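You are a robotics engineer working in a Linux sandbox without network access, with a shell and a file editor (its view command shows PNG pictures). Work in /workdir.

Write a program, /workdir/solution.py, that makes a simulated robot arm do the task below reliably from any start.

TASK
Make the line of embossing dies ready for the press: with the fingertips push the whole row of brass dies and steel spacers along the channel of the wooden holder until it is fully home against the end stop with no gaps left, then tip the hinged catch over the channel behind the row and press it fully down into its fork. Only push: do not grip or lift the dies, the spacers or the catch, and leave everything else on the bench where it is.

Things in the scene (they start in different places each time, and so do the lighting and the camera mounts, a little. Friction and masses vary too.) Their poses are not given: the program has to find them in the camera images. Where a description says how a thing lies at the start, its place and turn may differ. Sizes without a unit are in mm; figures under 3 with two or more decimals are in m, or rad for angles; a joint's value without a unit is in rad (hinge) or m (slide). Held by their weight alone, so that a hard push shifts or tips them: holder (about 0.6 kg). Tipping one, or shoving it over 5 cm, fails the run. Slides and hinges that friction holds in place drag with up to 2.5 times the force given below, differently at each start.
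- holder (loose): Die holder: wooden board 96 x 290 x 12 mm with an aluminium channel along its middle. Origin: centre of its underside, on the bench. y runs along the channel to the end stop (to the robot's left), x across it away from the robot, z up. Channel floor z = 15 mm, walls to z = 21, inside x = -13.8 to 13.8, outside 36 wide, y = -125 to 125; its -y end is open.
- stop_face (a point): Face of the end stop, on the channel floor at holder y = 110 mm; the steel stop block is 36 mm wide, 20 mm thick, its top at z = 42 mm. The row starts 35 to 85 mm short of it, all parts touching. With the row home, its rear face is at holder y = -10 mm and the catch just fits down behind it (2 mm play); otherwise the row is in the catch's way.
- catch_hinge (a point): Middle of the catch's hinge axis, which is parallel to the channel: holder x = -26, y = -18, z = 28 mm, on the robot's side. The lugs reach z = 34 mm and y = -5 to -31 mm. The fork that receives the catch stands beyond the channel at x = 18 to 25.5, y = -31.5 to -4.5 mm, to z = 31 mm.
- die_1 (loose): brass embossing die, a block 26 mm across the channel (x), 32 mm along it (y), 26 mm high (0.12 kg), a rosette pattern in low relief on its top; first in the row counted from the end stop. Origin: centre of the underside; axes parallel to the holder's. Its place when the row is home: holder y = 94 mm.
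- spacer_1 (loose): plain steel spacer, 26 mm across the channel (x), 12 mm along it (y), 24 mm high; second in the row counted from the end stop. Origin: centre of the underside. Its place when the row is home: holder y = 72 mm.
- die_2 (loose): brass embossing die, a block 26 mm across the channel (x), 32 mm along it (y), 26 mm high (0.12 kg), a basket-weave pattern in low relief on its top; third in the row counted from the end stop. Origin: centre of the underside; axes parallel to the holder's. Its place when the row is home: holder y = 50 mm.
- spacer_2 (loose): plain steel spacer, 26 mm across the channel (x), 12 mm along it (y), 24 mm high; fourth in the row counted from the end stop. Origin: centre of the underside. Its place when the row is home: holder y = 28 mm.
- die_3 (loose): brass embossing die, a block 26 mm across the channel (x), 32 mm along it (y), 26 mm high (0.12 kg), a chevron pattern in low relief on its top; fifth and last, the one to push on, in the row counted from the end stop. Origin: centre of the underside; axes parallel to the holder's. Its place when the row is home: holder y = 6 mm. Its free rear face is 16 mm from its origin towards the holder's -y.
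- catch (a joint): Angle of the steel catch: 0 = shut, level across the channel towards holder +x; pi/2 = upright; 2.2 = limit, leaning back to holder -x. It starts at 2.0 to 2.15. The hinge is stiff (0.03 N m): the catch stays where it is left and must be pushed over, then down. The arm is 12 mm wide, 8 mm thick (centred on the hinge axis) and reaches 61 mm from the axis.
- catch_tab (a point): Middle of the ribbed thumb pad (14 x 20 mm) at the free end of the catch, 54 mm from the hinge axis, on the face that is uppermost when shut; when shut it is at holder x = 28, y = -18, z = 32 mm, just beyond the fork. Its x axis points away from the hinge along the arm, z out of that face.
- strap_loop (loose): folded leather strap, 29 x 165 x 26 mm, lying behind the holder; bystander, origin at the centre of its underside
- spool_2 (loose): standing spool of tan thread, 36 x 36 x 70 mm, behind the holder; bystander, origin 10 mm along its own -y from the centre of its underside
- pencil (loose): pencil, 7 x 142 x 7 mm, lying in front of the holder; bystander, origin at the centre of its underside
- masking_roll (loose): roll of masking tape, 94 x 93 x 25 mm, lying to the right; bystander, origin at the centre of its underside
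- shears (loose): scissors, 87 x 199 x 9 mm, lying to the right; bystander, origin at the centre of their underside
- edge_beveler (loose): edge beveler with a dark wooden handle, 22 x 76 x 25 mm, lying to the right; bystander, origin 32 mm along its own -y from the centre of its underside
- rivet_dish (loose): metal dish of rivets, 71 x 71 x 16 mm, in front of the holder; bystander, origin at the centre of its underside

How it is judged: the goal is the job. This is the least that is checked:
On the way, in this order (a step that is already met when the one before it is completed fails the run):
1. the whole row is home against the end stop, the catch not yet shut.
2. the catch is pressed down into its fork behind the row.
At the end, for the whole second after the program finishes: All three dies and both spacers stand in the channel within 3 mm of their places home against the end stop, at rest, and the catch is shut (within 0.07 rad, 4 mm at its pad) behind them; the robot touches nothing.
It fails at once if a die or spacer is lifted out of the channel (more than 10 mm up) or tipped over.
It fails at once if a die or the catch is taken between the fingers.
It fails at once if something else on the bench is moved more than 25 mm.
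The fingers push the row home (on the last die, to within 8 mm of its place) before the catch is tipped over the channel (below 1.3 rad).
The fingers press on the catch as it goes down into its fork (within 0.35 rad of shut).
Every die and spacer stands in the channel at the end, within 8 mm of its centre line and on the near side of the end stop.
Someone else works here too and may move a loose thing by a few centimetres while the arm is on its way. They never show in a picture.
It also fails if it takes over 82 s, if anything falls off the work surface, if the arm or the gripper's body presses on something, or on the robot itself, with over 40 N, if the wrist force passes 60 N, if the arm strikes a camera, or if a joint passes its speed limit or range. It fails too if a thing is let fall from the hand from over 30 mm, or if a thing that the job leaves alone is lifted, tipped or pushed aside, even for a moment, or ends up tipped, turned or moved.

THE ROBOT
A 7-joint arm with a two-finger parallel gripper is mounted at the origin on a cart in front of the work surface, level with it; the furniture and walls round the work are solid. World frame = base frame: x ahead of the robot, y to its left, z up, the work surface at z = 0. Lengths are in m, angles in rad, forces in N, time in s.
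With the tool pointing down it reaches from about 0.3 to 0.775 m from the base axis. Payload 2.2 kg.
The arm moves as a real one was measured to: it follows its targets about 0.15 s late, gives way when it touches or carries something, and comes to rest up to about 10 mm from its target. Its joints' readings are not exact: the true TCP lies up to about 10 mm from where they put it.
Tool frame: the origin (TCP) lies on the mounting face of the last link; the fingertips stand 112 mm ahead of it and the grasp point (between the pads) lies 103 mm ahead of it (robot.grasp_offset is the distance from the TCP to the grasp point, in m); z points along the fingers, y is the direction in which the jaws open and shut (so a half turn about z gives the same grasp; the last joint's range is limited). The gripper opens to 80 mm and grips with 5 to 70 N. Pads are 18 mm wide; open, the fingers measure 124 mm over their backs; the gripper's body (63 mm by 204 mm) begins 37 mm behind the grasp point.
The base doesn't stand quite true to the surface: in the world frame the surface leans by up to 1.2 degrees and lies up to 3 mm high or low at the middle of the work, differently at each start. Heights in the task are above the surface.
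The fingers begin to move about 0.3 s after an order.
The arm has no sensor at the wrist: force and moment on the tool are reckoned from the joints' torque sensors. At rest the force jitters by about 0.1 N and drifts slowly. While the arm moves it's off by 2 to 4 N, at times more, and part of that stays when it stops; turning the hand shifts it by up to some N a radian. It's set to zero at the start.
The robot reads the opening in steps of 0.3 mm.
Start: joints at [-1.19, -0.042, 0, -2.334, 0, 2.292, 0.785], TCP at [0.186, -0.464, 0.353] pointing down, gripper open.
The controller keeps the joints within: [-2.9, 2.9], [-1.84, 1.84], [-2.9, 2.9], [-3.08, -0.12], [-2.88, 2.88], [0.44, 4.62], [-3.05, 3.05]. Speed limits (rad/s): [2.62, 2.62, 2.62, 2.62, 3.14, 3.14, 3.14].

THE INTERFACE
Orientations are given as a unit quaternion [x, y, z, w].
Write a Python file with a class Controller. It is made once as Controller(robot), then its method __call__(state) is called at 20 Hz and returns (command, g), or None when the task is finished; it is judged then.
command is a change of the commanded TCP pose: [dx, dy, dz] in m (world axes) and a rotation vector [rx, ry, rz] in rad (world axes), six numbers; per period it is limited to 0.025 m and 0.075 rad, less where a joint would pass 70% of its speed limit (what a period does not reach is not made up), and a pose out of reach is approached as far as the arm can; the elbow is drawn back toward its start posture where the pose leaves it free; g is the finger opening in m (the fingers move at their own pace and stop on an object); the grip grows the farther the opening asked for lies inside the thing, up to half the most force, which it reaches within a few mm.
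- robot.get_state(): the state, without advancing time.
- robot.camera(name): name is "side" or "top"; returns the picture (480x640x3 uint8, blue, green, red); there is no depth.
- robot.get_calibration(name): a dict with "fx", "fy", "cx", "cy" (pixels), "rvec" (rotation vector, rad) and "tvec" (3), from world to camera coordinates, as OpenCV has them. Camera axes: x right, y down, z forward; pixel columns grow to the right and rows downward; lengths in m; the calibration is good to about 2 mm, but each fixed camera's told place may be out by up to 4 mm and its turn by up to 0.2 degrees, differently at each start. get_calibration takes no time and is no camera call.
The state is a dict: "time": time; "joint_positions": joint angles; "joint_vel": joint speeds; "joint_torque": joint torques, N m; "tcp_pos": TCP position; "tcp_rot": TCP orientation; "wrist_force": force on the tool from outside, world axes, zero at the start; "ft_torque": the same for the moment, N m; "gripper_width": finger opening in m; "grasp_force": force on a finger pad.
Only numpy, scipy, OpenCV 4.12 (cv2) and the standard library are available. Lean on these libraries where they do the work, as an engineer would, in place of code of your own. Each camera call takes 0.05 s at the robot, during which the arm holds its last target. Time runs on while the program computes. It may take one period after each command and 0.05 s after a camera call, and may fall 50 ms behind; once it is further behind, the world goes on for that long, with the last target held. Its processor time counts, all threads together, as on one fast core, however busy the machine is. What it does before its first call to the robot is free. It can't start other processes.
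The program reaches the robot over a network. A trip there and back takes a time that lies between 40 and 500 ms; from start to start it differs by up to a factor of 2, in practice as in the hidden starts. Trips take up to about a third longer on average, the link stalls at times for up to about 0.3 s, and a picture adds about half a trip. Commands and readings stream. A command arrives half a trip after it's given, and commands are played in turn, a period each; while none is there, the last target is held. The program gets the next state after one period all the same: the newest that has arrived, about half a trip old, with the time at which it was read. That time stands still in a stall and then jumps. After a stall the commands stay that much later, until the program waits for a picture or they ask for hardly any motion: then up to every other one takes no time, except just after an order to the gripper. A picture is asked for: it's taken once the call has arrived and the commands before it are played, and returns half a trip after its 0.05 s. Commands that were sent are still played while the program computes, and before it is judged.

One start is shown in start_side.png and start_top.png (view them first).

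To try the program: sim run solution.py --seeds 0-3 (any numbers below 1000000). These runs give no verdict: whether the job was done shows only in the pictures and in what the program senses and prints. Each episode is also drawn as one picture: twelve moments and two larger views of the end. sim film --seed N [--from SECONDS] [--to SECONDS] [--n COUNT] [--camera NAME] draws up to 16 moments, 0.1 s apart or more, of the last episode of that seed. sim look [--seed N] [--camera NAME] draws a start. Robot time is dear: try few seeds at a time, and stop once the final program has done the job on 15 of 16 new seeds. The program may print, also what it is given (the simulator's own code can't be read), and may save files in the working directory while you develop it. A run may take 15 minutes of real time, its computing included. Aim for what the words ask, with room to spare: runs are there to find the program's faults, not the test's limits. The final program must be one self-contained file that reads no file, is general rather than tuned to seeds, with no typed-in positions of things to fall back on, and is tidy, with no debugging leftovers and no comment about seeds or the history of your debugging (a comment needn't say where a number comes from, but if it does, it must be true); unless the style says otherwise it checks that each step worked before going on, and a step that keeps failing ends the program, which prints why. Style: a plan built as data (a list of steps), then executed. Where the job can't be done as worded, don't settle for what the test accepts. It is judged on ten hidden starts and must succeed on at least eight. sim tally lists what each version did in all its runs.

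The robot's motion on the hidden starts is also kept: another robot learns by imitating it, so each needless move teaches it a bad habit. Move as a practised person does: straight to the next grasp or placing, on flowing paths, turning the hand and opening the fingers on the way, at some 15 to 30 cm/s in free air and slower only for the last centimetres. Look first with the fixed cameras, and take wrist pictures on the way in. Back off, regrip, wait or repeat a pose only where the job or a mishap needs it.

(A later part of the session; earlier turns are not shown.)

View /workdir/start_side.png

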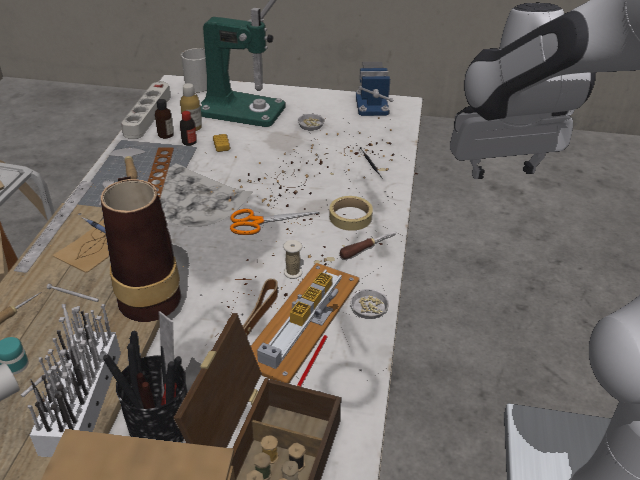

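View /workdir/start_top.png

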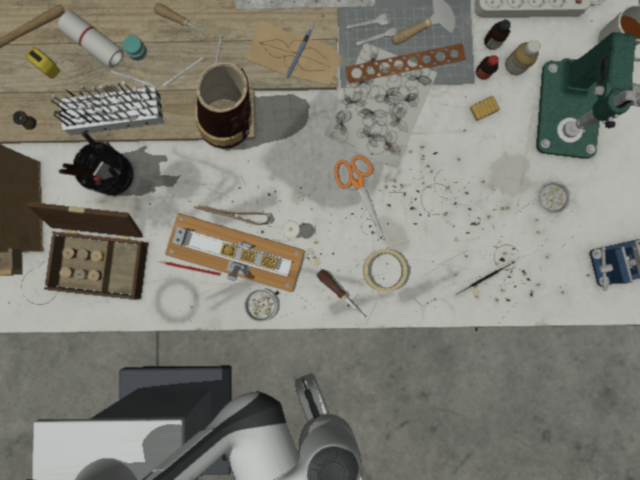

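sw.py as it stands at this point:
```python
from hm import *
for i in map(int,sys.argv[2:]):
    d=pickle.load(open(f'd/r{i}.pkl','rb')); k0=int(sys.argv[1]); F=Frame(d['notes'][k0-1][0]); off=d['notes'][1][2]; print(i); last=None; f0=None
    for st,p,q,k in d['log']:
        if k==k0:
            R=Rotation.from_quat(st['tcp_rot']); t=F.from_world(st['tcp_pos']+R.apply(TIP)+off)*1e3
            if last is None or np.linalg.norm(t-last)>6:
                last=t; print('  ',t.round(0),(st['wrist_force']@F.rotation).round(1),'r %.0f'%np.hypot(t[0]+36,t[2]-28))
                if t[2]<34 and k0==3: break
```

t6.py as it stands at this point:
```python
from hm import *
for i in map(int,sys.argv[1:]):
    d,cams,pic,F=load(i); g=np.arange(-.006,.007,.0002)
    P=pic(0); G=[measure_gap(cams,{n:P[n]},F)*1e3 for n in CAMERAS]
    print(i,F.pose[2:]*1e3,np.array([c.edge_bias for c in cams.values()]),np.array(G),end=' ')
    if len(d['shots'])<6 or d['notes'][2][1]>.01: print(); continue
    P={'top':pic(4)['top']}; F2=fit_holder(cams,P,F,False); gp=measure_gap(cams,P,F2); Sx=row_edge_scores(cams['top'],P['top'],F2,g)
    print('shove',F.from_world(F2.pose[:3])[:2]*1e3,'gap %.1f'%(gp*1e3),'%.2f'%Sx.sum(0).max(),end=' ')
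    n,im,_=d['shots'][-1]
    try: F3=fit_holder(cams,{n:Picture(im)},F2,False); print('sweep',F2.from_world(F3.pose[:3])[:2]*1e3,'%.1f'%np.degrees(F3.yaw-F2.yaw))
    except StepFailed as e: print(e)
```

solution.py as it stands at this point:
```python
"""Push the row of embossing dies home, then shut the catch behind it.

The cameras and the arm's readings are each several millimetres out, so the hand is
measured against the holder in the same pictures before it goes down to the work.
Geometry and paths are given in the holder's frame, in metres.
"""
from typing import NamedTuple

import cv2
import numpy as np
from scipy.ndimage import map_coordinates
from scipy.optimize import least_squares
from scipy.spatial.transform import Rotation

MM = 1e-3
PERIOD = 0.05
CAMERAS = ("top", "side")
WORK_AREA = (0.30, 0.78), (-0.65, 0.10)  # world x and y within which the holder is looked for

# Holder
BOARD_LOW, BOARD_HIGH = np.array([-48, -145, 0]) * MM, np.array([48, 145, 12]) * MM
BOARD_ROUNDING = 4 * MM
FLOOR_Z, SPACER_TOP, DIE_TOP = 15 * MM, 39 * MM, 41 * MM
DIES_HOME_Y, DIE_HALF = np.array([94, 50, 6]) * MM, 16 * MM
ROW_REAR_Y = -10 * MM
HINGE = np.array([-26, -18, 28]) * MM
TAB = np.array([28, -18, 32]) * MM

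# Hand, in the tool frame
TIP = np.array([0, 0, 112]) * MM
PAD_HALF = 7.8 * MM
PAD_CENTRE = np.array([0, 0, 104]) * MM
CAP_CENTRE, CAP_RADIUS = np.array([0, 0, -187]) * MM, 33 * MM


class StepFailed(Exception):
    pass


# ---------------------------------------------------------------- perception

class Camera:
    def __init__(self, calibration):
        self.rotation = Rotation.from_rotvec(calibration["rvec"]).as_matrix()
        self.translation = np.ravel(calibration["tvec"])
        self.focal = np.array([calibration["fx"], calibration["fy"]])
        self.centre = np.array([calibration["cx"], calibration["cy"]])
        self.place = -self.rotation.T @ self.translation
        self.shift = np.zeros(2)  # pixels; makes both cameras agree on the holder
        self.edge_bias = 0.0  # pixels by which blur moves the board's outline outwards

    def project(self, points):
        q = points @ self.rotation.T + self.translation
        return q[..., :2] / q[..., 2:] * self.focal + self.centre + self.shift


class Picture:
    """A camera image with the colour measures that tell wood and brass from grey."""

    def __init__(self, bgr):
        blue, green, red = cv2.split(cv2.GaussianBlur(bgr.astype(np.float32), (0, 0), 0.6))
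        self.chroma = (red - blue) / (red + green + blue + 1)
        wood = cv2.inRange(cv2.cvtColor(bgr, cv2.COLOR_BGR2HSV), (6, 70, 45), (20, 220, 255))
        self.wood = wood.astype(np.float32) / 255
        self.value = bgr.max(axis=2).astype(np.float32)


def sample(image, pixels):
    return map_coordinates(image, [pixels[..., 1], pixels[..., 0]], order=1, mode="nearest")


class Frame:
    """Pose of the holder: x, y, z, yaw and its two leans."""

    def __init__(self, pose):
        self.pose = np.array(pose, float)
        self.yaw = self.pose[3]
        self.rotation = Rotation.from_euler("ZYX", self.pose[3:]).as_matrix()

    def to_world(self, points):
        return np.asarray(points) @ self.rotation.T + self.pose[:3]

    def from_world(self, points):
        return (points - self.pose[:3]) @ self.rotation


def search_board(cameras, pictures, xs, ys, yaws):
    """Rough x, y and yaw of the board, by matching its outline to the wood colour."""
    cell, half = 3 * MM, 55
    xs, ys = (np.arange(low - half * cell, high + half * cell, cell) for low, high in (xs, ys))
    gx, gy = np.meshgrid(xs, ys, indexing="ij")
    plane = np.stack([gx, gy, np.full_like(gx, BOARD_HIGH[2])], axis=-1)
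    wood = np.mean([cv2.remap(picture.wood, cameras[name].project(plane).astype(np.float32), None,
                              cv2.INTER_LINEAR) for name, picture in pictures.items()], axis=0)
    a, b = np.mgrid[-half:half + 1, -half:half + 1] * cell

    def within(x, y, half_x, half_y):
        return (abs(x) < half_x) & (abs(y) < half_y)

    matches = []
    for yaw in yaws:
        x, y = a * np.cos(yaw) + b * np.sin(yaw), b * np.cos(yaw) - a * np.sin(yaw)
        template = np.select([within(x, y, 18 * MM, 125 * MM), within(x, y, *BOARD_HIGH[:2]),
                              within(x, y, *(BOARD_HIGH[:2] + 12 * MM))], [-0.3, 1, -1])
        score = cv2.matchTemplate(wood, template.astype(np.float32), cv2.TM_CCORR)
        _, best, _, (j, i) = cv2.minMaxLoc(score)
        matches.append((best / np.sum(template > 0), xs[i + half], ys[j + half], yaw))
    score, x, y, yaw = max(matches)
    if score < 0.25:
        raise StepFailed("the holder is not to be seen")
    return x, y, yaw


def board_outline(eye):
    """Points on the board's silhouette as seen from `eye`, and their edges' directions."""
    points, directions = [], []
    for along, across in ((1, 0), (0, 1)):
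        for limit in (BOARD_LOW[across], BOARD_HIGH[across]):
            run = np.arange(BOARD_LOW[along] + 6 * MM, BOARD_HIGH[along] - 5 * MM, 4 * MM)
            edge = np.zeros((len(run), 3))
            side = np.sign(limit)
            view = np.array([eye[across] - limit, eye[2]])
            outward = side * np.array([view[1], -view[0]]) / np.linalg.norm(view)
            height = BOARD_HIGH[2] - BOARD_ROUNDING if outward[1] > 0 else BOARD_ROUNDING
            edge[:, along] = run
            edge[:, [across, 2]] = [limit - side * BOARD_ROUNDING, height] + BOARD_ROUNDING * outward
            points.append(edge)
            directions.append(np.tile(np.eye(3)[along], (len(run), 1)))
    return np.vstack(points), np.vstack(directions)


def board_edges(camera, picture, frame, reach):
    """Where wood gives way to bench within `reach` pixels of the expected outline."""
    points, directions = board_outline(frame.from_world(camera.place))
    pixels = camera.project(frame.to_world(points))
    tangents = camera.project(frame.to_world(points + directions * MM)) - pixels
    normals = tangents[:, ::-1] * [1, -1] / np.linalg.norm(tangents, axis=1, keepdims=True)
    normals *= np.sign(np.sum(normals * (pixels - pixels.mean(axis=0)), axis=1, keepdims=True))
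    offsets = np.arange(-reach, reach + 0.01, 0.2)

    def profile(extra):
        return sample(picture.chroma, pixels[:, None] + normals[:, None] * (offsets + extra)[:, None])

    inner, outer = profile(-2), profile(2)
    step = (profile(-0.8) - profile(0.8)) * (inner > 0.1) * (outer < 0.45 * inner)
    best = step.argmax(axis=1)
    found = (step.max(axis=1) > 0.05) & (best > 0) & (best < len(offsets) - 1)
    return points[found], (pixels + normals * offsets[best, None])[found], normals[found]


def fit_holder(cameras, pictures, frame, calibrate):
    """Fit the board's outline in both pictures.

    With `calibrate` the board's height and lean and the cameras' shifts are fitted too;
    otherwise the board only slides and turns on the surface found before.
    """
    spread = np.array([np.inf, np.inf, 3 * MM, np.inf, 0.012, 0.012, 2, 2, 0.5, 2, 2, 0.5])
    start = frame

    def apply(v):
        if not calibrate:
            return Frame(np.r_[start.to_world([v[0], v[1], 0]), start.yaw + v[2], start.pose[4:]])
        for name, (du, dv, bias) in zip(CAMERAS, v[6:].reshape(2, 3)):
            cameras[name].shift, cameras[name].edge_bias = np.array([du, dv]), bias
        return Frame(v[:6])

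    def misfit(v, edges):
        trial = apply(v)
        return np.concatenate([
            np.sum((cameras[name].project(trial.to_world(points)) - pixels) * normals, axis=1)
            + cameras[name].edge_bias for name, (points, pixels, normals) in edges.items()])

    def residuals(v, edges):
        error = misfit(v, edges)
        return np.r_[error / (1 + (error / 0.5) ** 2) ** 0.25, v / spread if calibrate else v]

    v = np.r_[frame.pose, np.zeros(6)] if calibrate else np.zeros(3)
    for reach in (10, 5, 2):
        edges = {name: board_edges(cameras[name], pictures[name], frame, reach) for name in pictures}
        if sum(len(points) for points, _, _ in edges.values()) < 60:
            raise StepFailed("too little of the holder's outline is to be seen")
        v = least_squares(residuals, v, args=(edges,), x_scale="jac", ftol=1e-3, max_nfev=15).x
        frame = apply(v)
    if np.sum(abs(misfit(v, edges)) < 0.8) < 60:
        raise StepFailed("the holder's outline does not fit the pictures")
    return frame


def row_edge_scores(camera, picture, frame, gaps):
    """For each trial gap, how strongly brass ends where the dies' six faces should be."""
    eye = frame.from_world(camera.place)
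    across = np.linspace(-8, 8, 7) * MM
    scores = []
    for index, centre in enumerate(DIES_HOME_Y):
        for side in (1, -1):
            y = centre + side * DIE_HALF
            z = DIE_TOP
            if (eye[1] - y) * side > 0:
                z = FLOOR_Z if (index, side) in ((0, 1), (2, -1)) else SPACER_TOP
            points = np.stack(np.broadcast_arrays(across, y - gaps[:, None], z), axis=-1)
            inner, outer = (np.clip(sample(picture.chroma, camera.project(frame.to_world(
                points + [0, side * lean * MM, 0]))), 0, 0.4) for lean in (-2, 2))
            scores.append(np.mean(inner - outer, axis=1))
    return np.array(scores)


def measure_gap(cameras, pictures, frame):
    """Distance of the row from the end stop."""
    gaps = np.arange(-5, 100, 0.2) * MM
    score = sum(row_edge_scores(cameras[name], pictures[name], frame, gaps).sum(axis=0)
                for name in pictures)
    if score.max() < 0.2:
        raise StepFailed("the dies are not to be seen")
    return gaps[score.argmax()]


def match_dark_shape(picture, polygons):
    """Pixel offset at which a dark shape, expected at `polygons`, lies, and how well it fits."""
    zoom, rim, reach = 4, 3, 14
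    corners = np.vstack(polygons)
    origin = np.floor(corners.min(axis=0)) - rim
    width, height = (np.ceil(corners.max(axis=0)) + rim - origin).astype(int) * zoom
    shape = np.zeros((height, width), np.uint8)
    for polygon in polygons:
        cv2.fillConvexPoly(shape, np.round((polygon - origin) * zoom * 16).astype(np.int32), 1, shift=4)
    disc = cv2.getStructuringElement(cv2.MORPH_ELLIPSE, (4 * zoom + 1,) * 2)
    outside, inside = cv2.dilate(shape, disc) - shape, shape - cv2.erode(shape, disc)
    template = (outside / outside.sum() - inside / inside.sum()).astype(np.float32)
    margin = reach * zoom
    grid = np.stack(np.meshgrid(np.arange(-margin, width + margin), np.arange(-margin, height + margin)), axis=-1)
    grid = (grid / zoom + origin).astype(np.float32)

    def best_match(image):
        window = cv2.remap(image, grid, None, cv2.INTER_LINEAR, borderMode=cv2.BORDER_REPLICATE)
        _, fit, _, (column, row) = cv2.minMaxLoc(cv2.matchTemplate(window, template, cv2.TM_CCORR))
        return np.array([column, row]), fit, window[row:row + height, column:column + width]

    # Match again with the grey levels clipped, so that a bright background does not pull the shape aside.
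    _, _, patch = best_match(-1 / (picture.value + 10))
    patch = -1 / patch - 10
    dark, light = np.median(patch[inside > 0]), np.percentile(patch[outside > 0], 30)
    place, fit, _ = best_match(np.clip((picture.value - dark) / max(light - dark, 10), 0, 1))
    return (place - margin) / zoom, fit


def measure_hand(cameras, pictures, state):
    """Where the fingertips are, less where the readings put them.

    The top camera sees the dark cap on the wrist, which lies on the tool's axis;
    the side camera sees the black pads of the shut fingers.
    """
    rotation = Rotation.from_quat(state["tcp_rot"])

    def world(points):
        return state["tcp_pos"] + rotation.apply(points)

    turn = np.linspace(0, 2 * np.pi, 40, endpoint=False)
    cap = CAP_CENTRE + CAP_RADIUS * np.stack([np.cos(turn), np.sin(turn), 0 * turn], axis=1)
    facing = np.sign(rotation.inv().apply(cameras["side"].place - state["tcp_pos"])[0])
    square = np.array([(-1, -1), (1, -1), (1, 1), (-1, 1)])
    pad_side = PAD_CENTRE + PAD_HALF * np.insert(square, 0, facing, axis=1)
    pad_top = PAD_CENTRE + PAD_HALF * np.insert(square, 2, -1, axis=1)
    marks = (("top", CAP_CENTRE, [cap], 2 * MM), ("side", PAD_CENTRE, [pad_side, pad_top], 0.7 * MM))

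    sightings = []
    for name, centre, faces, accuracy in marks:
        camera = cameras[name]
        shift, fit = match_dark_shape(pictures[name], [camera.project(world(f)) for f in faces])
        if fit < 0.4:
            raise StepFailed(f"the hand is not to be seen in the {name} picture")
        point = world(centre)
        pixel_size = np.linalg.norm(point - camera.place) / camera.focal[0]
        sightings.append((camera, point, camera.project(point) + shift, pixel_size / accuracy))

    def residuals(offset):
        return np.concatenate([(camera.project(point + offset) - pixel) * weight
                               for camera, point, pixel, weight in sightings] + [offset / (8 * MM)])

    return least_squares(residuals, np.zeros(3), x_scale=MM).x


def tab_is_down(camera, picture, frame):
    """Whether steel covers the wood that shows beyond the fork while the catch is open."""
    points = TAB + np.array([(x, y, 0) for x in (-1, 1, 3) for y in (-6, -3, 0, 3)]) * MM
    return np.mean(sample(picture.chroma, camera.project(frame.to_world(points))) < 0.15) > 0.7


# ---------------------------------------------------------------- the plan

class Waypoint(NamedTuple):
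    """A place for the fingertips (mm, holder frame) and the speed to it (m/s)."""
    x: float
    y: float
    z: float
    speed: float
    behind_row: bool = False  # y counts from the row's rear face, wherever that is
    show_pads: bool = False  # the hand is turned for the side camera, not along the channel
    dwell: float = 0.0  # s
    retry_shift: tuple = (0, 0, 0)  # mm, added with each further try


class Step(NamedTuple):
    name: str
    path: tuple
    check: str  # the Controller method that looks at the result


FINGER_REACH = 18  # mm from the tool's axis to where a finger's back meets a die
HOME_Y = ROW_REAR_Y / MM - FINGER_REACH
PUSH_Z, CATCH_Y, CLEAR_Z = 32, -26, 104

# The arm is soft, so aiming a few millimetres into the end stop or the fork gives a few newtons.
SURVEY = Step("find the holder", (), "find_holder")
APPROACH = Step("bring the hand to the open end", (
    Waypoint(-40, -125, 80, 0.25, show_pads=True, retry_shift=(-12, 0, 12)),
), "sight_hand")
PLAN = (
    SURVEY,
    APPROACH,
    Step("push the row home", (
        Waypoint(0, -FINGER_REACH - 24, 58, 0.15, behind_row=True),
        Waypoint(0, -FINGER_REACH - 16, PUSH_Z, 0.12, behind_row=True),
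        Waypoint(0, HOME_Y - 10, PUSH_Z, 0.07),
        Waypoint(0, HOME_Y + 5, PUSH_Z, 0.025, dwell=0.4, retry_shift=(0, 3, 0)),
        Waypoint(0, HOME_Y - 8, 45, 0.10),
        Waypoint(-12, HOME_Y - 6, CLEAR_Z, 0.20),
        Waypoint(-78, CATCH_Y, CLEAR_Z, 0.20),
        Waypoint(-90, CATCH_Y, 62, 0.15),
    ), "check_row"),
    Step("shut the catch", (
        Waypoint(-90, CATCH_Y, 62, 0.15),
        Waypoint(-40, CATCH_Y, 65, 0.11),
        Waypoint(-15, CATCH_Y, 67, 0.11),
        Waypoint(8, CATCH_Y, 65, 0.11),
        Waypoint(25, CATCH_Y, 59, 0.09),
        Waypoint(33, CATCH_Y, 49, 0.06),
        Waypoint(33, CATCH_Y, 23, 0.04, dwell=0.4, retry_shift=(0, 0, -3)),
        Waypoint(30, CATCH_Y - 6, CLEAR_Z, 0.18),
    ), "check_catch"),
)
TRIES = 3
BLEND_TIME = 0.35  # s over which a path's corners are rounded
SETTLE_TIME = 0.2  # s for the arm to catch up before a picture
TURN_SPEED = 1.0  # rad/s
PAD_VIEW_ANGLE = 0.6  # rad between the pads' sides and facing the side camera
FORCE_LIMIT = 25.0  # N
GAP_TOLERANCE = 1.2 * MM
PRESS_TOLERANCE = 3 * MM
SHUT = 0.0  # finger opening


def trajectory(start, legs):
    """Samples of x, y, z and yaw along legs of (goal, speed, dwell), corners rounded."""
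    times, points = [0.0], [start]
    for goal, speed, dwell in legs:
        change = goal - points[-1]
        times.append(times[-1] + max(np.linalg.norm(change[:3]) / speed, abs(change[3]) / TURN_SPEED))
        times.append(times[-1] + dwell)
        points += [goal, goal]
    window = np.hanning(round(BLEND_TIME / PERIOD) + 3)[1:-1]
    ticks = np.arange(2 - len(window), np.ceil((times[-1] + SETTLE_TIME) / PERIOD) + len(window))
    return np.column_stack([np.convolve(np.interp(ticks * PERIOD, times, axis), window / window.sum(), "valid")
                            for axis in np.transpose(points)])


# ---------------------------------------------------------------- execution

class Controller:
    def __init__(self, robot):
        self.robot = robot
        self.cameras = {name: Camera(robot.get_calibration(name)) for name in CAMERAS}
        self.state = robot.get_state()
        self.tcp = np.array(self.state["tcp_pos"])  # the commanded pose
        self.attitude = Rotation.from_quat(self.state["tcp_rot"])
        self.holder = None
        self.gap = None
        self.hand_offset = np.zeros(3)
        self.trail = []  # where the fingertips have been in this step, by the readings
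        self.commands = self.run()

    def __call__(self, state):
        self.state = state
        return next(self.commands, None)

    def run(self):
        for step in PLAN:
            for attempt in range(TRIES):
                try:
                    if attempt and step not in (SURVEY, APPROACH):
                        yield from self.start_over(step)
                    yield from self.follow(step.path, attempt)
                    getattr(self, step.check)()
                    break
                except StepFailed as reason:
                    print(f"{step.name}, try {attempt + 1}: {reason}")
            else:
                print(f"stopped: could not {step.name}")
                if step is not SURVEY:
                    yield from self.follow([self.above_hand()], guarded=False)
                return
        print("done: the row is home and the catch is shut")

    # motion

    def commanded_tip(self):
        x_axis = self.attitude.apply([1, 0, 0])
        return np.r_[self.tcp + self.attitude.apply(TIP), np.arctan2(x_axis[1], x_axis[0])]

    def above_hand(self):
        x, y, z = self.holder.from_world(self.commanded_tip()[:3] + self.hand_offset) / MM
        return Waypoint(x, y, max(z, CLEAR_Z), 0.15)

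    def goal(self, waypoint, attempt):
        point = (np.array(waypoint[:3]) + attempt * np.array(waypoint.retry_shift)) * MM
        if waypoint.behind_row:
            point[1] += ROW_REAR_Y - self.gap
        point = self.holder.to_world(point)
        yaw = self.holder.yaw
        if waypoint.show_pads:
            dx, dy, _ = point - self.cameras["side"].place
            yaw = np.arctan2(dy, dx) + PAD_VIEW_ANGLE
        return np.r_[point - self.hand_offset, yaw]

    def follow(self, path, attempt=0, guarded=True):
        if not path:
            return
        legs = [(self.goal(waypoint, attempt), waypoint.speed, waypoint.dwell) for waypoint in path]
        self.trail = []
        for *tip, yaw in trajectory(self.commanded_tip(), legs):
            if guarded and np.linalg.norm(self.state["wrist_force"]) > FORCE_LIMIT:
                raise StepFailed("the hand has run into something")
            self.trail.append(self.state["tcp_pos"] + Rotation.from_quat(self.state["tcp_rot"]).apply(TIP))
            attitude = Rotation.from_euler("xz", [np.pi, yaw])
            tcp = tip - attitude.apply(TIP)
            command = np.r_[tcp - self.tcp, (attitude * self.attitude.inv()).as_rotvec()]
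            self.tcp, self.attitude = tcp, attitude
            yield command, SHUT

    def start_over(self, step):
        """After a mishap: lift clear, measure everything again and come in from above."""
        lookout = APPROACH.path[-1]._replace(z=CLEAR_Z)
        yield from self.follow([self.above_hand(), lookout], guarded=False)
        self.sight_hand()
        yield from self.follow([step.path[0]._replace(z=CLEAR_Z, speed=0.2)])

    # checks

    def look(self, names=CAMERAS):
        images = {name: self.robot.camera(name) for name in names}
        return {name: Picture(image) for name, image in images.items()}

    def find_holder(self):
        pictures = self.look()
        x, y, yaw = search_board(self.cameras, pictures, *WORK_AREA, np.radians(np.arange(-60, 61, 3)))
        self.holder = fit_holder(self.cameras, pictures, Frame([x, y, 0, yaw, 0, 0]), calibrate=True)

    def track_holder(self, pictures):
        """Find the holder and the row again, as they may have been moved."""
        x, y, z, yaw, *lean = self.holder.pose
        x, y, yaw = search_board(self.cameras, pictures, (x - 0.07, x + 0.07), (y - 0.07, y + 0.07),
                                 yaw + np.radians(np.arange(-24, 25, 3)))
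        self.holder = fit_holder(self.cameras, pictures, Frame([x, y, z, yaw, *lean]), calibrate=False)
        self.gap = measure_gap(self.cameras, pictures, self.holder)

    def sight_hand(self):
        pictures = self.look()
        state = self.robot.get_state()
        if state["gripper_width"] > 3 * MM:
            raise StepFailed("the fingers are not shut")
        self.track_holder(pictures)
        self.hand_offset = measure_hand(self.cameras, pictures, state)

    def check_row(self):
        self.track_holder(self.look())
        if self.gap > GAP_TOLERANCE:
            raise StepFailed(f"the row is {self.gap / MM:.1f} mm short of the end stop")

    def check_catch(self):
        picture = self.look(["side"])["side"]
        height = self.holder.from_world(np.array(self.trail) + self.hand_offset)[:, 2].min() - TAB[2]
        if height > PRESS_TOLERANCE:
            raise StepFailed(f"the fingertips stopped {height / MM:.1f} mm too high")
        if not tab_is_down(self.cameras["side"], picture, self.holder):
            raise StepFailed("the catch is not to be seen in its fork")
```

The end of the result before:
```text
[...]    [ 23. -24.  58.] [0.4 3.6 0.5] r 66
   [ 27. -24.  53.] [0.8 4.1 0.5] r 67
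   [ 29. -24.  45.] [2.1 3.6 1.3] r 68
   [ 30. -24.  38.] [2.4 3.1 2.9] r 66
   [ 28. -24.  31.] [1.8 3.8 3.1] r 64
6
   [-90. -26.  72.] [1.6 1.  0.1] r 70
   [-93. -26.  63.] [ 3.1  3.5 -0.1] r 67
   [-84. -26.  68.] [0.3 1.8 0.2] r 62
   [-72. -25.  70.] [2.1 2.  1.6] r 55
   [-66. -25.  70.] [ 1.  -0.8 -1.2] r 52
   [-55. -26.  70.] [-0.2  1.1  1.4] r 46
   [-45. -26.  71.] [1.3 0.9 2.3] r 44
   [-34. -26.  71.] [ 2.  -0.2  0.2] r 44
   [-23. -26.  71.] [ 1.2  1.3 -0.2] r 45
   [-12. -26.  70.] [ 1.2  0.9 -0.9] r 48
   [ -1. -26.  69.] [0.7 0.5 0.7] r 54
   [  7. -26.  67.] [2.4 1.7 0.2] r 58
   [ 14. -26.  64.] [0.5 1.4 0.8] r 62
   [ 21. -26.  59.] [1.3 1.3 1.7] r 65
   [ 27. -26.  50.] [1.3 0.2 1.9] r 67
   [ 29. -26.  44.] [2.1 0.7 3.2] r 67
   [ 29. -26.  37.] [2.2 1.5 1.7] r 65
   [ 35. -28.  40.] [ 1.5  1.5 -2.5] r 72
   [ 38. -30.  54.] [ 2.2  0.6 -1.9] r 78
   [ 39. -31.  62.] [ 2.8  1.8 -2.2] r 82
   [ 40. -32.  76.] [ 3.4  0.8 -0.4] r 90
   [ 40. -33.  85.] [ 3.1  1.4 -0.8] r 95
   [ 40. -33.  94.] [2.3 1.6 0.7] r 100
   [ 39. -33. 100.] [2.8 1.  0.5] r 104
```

```bash
cd /workdir; python3 - <<'E'
s=open('solution.py').read()
a=s.index('    Step("push the row home"'); b=s.index("TRIES = 3")
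s=s[:a]+'''    Step("push the row home", (
        Waypoint(0, -128, 58, 0.15),
        Waypoint(0, -127, PUSH_Z, 0.12),
        Waypoint(0, -FINGER_REACH - 8, PUSH_Z, 0.15, behind_row=True),
        Waypoint(0, HOME_Y - 10, PUSH_Z, 0.07),
        Waypoint(0, HOME_Y + 5, PUSH_Z, 0.025, dwell=0.4, retry_shift=(0, 2, 0)),
        Waypoint(0, HOME_Y - 8, 45, 0.10),
        Waypoint(-12, HOME_Y - 6, CLEAR_Z, 0.20),
        Waypoint(-80, CATCH_Y, CLEAR_Z, 0.20),
        BEHIND_CATCH,
    ), "check_row"),
    # The fingertips rise and fall with the catch's arc: rubbing along it would drag the holder.
    # They press the outer rear part of the thumb pad, well clear of the last die.
    Step("shut the catch", (
        BEHIND_CATCH,
        Waypoint(-76, CATCH_Y, 53, 0.09),
        Waypoint(-56, CATCH_Y, 68, 0.09),
        Waypoint(-39, CATCH_Y, 75, 0.09),
        Waypoint(-20, CATCH_Y, 74, 0.09),
        Waypoint(-4, CATCH_Y, 67, 0.09),
        Waypoint(10, CATCH_Y, 59, 0.09),
        Waypoint(25, CATCH_Y, 52, 0.09),
        Waypoint(33, CATCH_Y, 44, 0.06),
        Waypoint(33, CATCH_Y, 23, 0.04, dwell=0.4, retry_shift=(0, 0, -3)),
        Waypoint(26, CATCH_Y - 6, CLEAR_Z, 0.18),
    ), "check_catch"),
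)
'''+s[b:]
s=s.replace('''"sight_hand")
PLAN''','''"sight_hand")
BEHIND_CATCH = Waypoint(-88, CATCH_Y, 51, 0.15)
PLAN''')
s=s.replace('''        self.track_holder(self.look())
''','''        pictures = self.look(["top"])
        self.track_holder(pictures)
        self.gap = measure_gap(self.cameras, pictures, self.holder)
''').replace('''calibrate=False)
        self.gap = measure_gap(self.cameras, pictures, self.holder)
''','''calibrate=False)
''').replace("Find the holder and the row again, as they may","Find the holder again, as it may").replace('''        self.track_holder(pictures)
        self.hand_offset''','''        self.track_holder(pictures)
        self.gap = measure_gap(self.cameras, pictures, self.holder)
        self.hand_offset''').replace("GAP_TOLERANCE = 1.2","GAP_TOLERANCE = 1.7")
s=s.replace('''        picture = self.look(["side"])["side"]
''','''        pictures = self.look(["side"])
        self.holder = fit_holder(self.cameras, pictures, self.holder, calibrate=False)
''').replace('self.cameras["side"], picture, self.holder','self.cameras["side"], pictures["side"], self.holder')
open('solution.py','w').write(s)
E
cat solution.py dbg.py > dev.py; sim run dev.py --seeds 3,9,10 | grep -vE 'printed|drawn'; python3 sw.py 3 13 14 15
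```

```text
seed 3: ran (14.36 s, 0.28 s of it while the program computed)
  peaks (forces smoothed over 0.04 s; joint_speed as a share of its limit): {'wrist_N': 8.16, 'joint_speed': 0.27}
    0.0 [ 567.4 -291.1   -0.2 -239.1   -2.6    6.2] None [0. 0. 0.]
    2.8 [ 567.3 -290.9   -0.2 -240.5   -2.6    6.2] 63.4 [-2.1 -3.7 -7.3]
    8.3 [ 567.6 -290.    -0.2 -238.6   -2.6    6.2] 0.2 [-2.1 -3.7 -7.3]
    done: the row is home and the catch is shut
    12.5 [ 567.9 -290.2   -0.2 -237.5   -2.6    6.2] 0.2 [-2.1 -3.7 -7.3]
    dump 13
seed 9: ran (14.11 s, 0.3 s of it while the program computed)
  peaks (forces smoothed over 0.04 s; joint_speed as a share of its limit): {'wrist_N': 6.31, 'joint_speed': 0.28}
    0.0 [ 590.8 -273.    -3.5 -150.4    5.2  -16. ] None [0. 0. 0.]
    2.9 [ 590.7 -273.    -3.4 -150.7    5.2  -16. ] 39.6 [ -0.7   2.4 -11.9]
    8.3 [ 590.5 -269.7   -3.5 -154.5    5.2  -16. ] 0.6 [ -0.7   2.4 -11.9]
    done: the row is home and the catch is shut
    12.3 [ 590.3 -269.9   -3.5 -151.4    5.2  -16. ] 0.6 [ -0.7   2.4 -11.9]
    dump 14
seed 10: ran (14.39 s, 0.28 s of it while the program computed)
  peaks (forces smoothed over 0.04 s; joint_speed as a share of its limit): {'wrist_N': 8.55, 'joint_speed': 0.29}
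    0.0 [ 555.8 -357.1   -0.3 -435.1    7.1   -5. ] None [0. 0. 0.]
    2.7 [ 555.7 -356.9   -0.3 -437.1    7.1   -5. ] 78.6 [ -2.3   2.2 -11.1]
    8.3 [ 556.3 -356.    -0.3 -435.9    7.1   -5. ] 0.6 [ -2.3   2.2 -11.1]
    done: the row is home and the catch is shut
    12.5 [ 556.4 -356.    -0.3 -434.1    7.1   -5. ] 0.6 [ -2.3   2.2 -11.1]
    dump 15
3 run
13
   [-91. -24.  67.] [-0.7 -0.9 -0.4] r 67
   [-92. -25.  51.] [-1.4  0.9 -1.8] r 60
   [-85. -26.  55.] [-2.  -0.5 -2.3] r 56
   [-77. -26.  60.] [-0.9 -1.  -1.7] r 52
   [-67. -26.  66.] [-3.6 -1.4 -2.8] r 49
   [-57. -26.  73.] [-2.2 -0.2 -2.1] r 49
   [-50. -26.  76.] [-2.5 -0.5 -3. ] r 50
   [-43. -26.  78.] [-2.9 -1.7 -2.4] r 50
   [-35. -26.  78.] [-3.4 -1.6 -1.2] r 50
   [-26. -26.  78.] [-3.6 -0.3 -1.4] r 51
   [-17. -26.  76.] [-3.3 -1.2  1.4] r 51
   [-11. -26.  73.] [-2.6  0.2 -0. ] r 52
   [ -3. -26.  68.] [-1.8 -1.9 -0.9] r 52
   [  5. -26.  63.] [-2.8 -1.2 -0.2] r 54
   [ 11. -25.  58.] [-3.1 -0.9  0. ] r 56
   [ 16. -25.  55.] [-3.  -0.2 -1.4] r 59
   [ 22. -25.  51.] [-2.6 -1.   0.3] r 62
   [ 27. -25.  45.] [-1.9 -0.  -0.1] r 65
   [ 29. -25.  38.] [-1.  -0.2 -1. ] r 65
   [ 29. -25.  31.] [-1.2 -0.4  6.8] r 65
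14
   [-91. -27.  60.] [-0.8  1.2 -1.8] r 64
   [-91. -28.  51.] [-2.   1.9 -0.9] r 59
   [-83. -26.  55.] [-1.4  0.8 -1.6] r 55
   [-77. -26.  60.] [-2.4  0.9 -1.1] r 51
   [-68. -25.  65.] [-2.1  1.2 -1.4] r 49
   [-61. -26.  70.] [-3.8  1.1 -1.6] r 49
   [-54. -26.  74.] [-2.  1. -2.] r 49
   [-47. -26.  77.] [-3.   1.9 -3.5] r 50
   [-37. -26.  78.] [-3.4  0.5 -0.6] r 50
   [-29. -26.  78.] [-2.3  1.6  0.9] r 51
   [-22. -26.  77.] [-3.   1.5  0.7] r 51
   [-13. -25.  74.] [-1.6  0.5  0.4] r 52
   [ -7. -25.  71.] [-3.1  1.3  2. ] r 52
   [ -0. -25.  67.] [-2.2  1.4  0.3] r 53
   [  6. -25.  63.] [-3.5  1.3  0.2] r 55
   [ 11. -25.  59.] [-2.7  0.9 -0.2] r 56
   [ 15. -25.  55.] [-2.9  1.4  0.5] r 58
   [ 22. -25.  50.] [-2.7  2.1  0.2] r 62
   [ 27. -25.  43.] [-1.8  1.4 -0.4] r 65
   [ 29. -25.  36.] [-0.8  1.   1.6] r 65
   [ 29. -25.  30.] [0.5 0.7 1.5] r 65
15
   [-84. -26.  79.] [ 1.6 -1.1  3.4] r 70
   [-92. -26.  51.] [-1.2 -2.1  1.8] r 60
   [-86. -26.  55.] [-1.9 -1.5  0.7] r 57
   [-79. -26.  59.] [-1.7 -1.3 -1. ] r 53
   [-70. -26.  65.] [-1.6 -1.3 -0.1] r 50
   [-63. -26.  69.] [-2.9 -1.6 -1.3] r 49
   [-55. -26.  73.] [-2.  -1.6 -1.9] r 49
   [-47. -26.  76.] [-1.3 -1.1 -1.6] r 50
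   [-38. -26.  78.] [-3.3 -0.9 -0.3] r 50
   [-30. -26.  78.] [-3.1 -1.2 -0.4] r 51
   [-22. -26.  77.] [-2.1 -1.1  1.2] r 51
   [-12. -26.  74.] [-1.5 -2.4  2.9] r 52
   [ -4. -26.  70.] [-1.4 -1.5  3.6] r 53
   [  2. -26.  65.] [-1.5 -2.1  2. ] r 54
   [  9. -26.  60.] [-3.  -1.5  1.1] r 55
   [ 16. -26.  54.] [-3.4 -2.1  0.1] r 58
   [ 27. -26.  41.] [-1.1 -1.2  0.9] r 65
   [ 29. -26.  35.] [-0.3 -1.3  1.7] r 65
   [ 35. -30.  44.] [ 1.3 -1.5 -0.6] r 73
   [ 37. -31.  60.] [ 0.5 -0.6 -1.9] r 80
   [ 38. -32.  70.] [-0.3 -1.2 -0.4] r 85
```

```bash
cd /workdir; python3 - <<'E'
s=open('solution.py').read()
s=s.replace("import map_coordinates","import gaussian_filter1d, map_coordinates").replace("return gaps[score.argmax()]","return gaps[gaussian_filter1d(score, 7).argmax()]")
s=s.replace("32, -26, 104","32, -26, 107").replace("TURN_SPEED = 1.0","TURN_SPEED = 1.3")
s=s.replace("                    getattr(self, step.check)()\n","                    print(f\"{step.name}: {getattr(self, step.check)()}\")\n")
s=s.replace("# the Controller method that looks at the result","# the Controller method that looks at the result and describes it")
s=s.replace('''calibrate=True)
''','''calibrate=True)
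        return f"at x = {self.holder.pose[0]:.3f}, y = {self.holder.pose[1]:.3f} m"
''')
s=s.replace('''        self.holder = fit_holder(self.cameras, pictures, Frame([x, y, z, yaw, *lean]), calibrate=False)
''','''        return self.refit_holder(pictures, Frame([x, y, z, yaw, *lean]))

    def refit_holder(self, pictures, guess):
        """Update the holder's pose and say how far it has moved since the last look."""
        before = self.holder.pose[:2]
        self.holder = fit_holder(self.cameras, pictures, guess, calibrate=False)
        return f"holder moved {np.linalg.norm(self.holder.pose[:2] - before) / MM:.1f} mm"
''')
s=s.replace("        self.track_holder(pictures)","        moved = self.track_holder(pictures)")
s=s.replace('''pictures, state)

    def check_row''','''pictures, state)
        return f"row {self.gap / MM:.0f} mm from the end stop, {moved}"

    def check_row''')
s=s.replace('''short of the end stop")
''','''short of the end stop")
        return f"gap {self.gap / MM:.1f} mm, {moved}"
''')
s=s.replace("        self.holder = fit_holder(self.cameras, pictures, self.holder, calibrate=False)\n","        moved = self.refit_holder(pictures, self.holder)\n")
s=s.replace('''seen in its fork")
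''','''seen in its fork")
        return f"pressed to {height / MM:+.1f} mm of shut, {moved}"
''')
s=s.replace('''# The arm is soft, so aiming a few millimetres into the end stop or the fork gives a few newtons.
SURVEY''','SURVEY').replace('''    Step("push the row home", (''','''    # The arm is soft: aiming a few millimetres past the end stop seats the row with a few newtons.
    Step("push the row home", (''')
s=s.replace("+ cameras[name].edge_bias for name","+ cameras[name].edge_bias\n            for name").replace("by which blur moves the board's outline outwards","by which the board's outline is found too far out")
open('solution.py','w').write(s)
E
python3 t6.py 1 2 3 6 7 8 9 10 13 14 15 | grep -o 'gap [-0-9.]*' | xargs
cat > dbg2.py <<'E'
_D=Controller
class Controller(_D):
    def find_holder(s):
        r=super().find_holder(); k=int(s.holder.pose[0]*1e5)%4
        d=[(.035,.03,.17),(-.035,.03,-.17),(.035,-.03,-.17),(-.035,-.03,.17)][k]; print('fake move',d)
        p=s.holder.pose.copy(); p[:3]=s.holder.to_world([d[0],d[1],0]); p[3]+=d[2]; s.holder=Frame(p); return r
E
cat solution.py dbg.py dbg2.py > dev.py; sim run dev.py --seeds 12-15 | grep -vE '^    [0-9]|printed|drawn'
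```

```text
gap 0.2 gap 0.2 gap 0.8 gap 0.2 gap 0.4 gap -0.2 gap 0.0 gap -0.2 gap 0.2 gap 0.6 gap 0.6
seed 12: ran (13.51 s, 0.22 s of it while the program computed)
  peaks (forces smoothed over 0.04 s; joint_speed as a share of its limit): {'wrist_N': 9.4, 'joint_speed': 0.33}
    fake move (0.035, 0.03, 0.17)
    find the holder: at x = 0.563, y = -0.353 m
    bring the hand to the open end: row 74 mm from the end stop, holder moved 46.1 mm
    push the row home: gap 0.4 mm, holder moved 0.6 mm
    shut the catch: pressed to -2.0 mm of shut, holder moved 0.0 mm
    done: the row is home and the catch is shut
    dump 17
seed 13: ran (13.87 s, 0.21 s of it while the program computed)
  peaks (forces smoothed over 0.04 s; joint_speed as a share of its limit): {'wrist_N': 7.34, 'joint_speed': 0.34}
    fake move (0.035, 0.03, 0.17)
    find the holder: at x = 0.573, y = -0.378 m
    bring the hand to the open end: row 38 mm from the end stop, holder moved 46.1 mm
    push the row home: gap 0.4 mm, holder moved 1.9 mm
    shut the catch: pressed to -0.2 mm of shut, holder moved 0.8 mm
    done: the row is home and the catch is shut
    dump 18
seed 14: ran (14.12 s, 0.27 s of it while the program computed)
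  peaks (forces smoothed over 0.04 s; joint_speed as a share of its limit): {'wrist_N': 7.66, 'joint_speed': 0.32}
    fake move (-0.035, -0.03, 0.17)
    find the holder: at x = 0.517, y = -0.299 m
    bring the hand to the open end: row 58 mm from the end stop, holder moved 46.1 mm
    push the row home: gap 0.4 mm, holder moved 1.9 mm
    shut the catch: pressed to -2.0 mm of shut, holder moved 0.7 mm
    done: the row is home and the catch is shut
    dump 16
seed 15: ran (13.86 s, 0.27 s of it while the program computed)
  peaks (forces smoothed over 0.04 s; joint_speed as a share of its limit): {'wrist_N': 7.89, 'joint_speed': 0.27}
    fake move (-0.035, -0.03, 0.17)
    find the holder: at x = 0.536, y = -0.332 m
    bring the hand to the open end: row 78 mm from the end stop, holder moved 46.1 mm
    push the row home: gap 0.4 mm, holder moved 1.2 mm
    shut the catch: pressed to -1.5 mm of shut, holder moved 0.7 mm
    done: the row is home and the catch is shut
    dump 19
4 run
```

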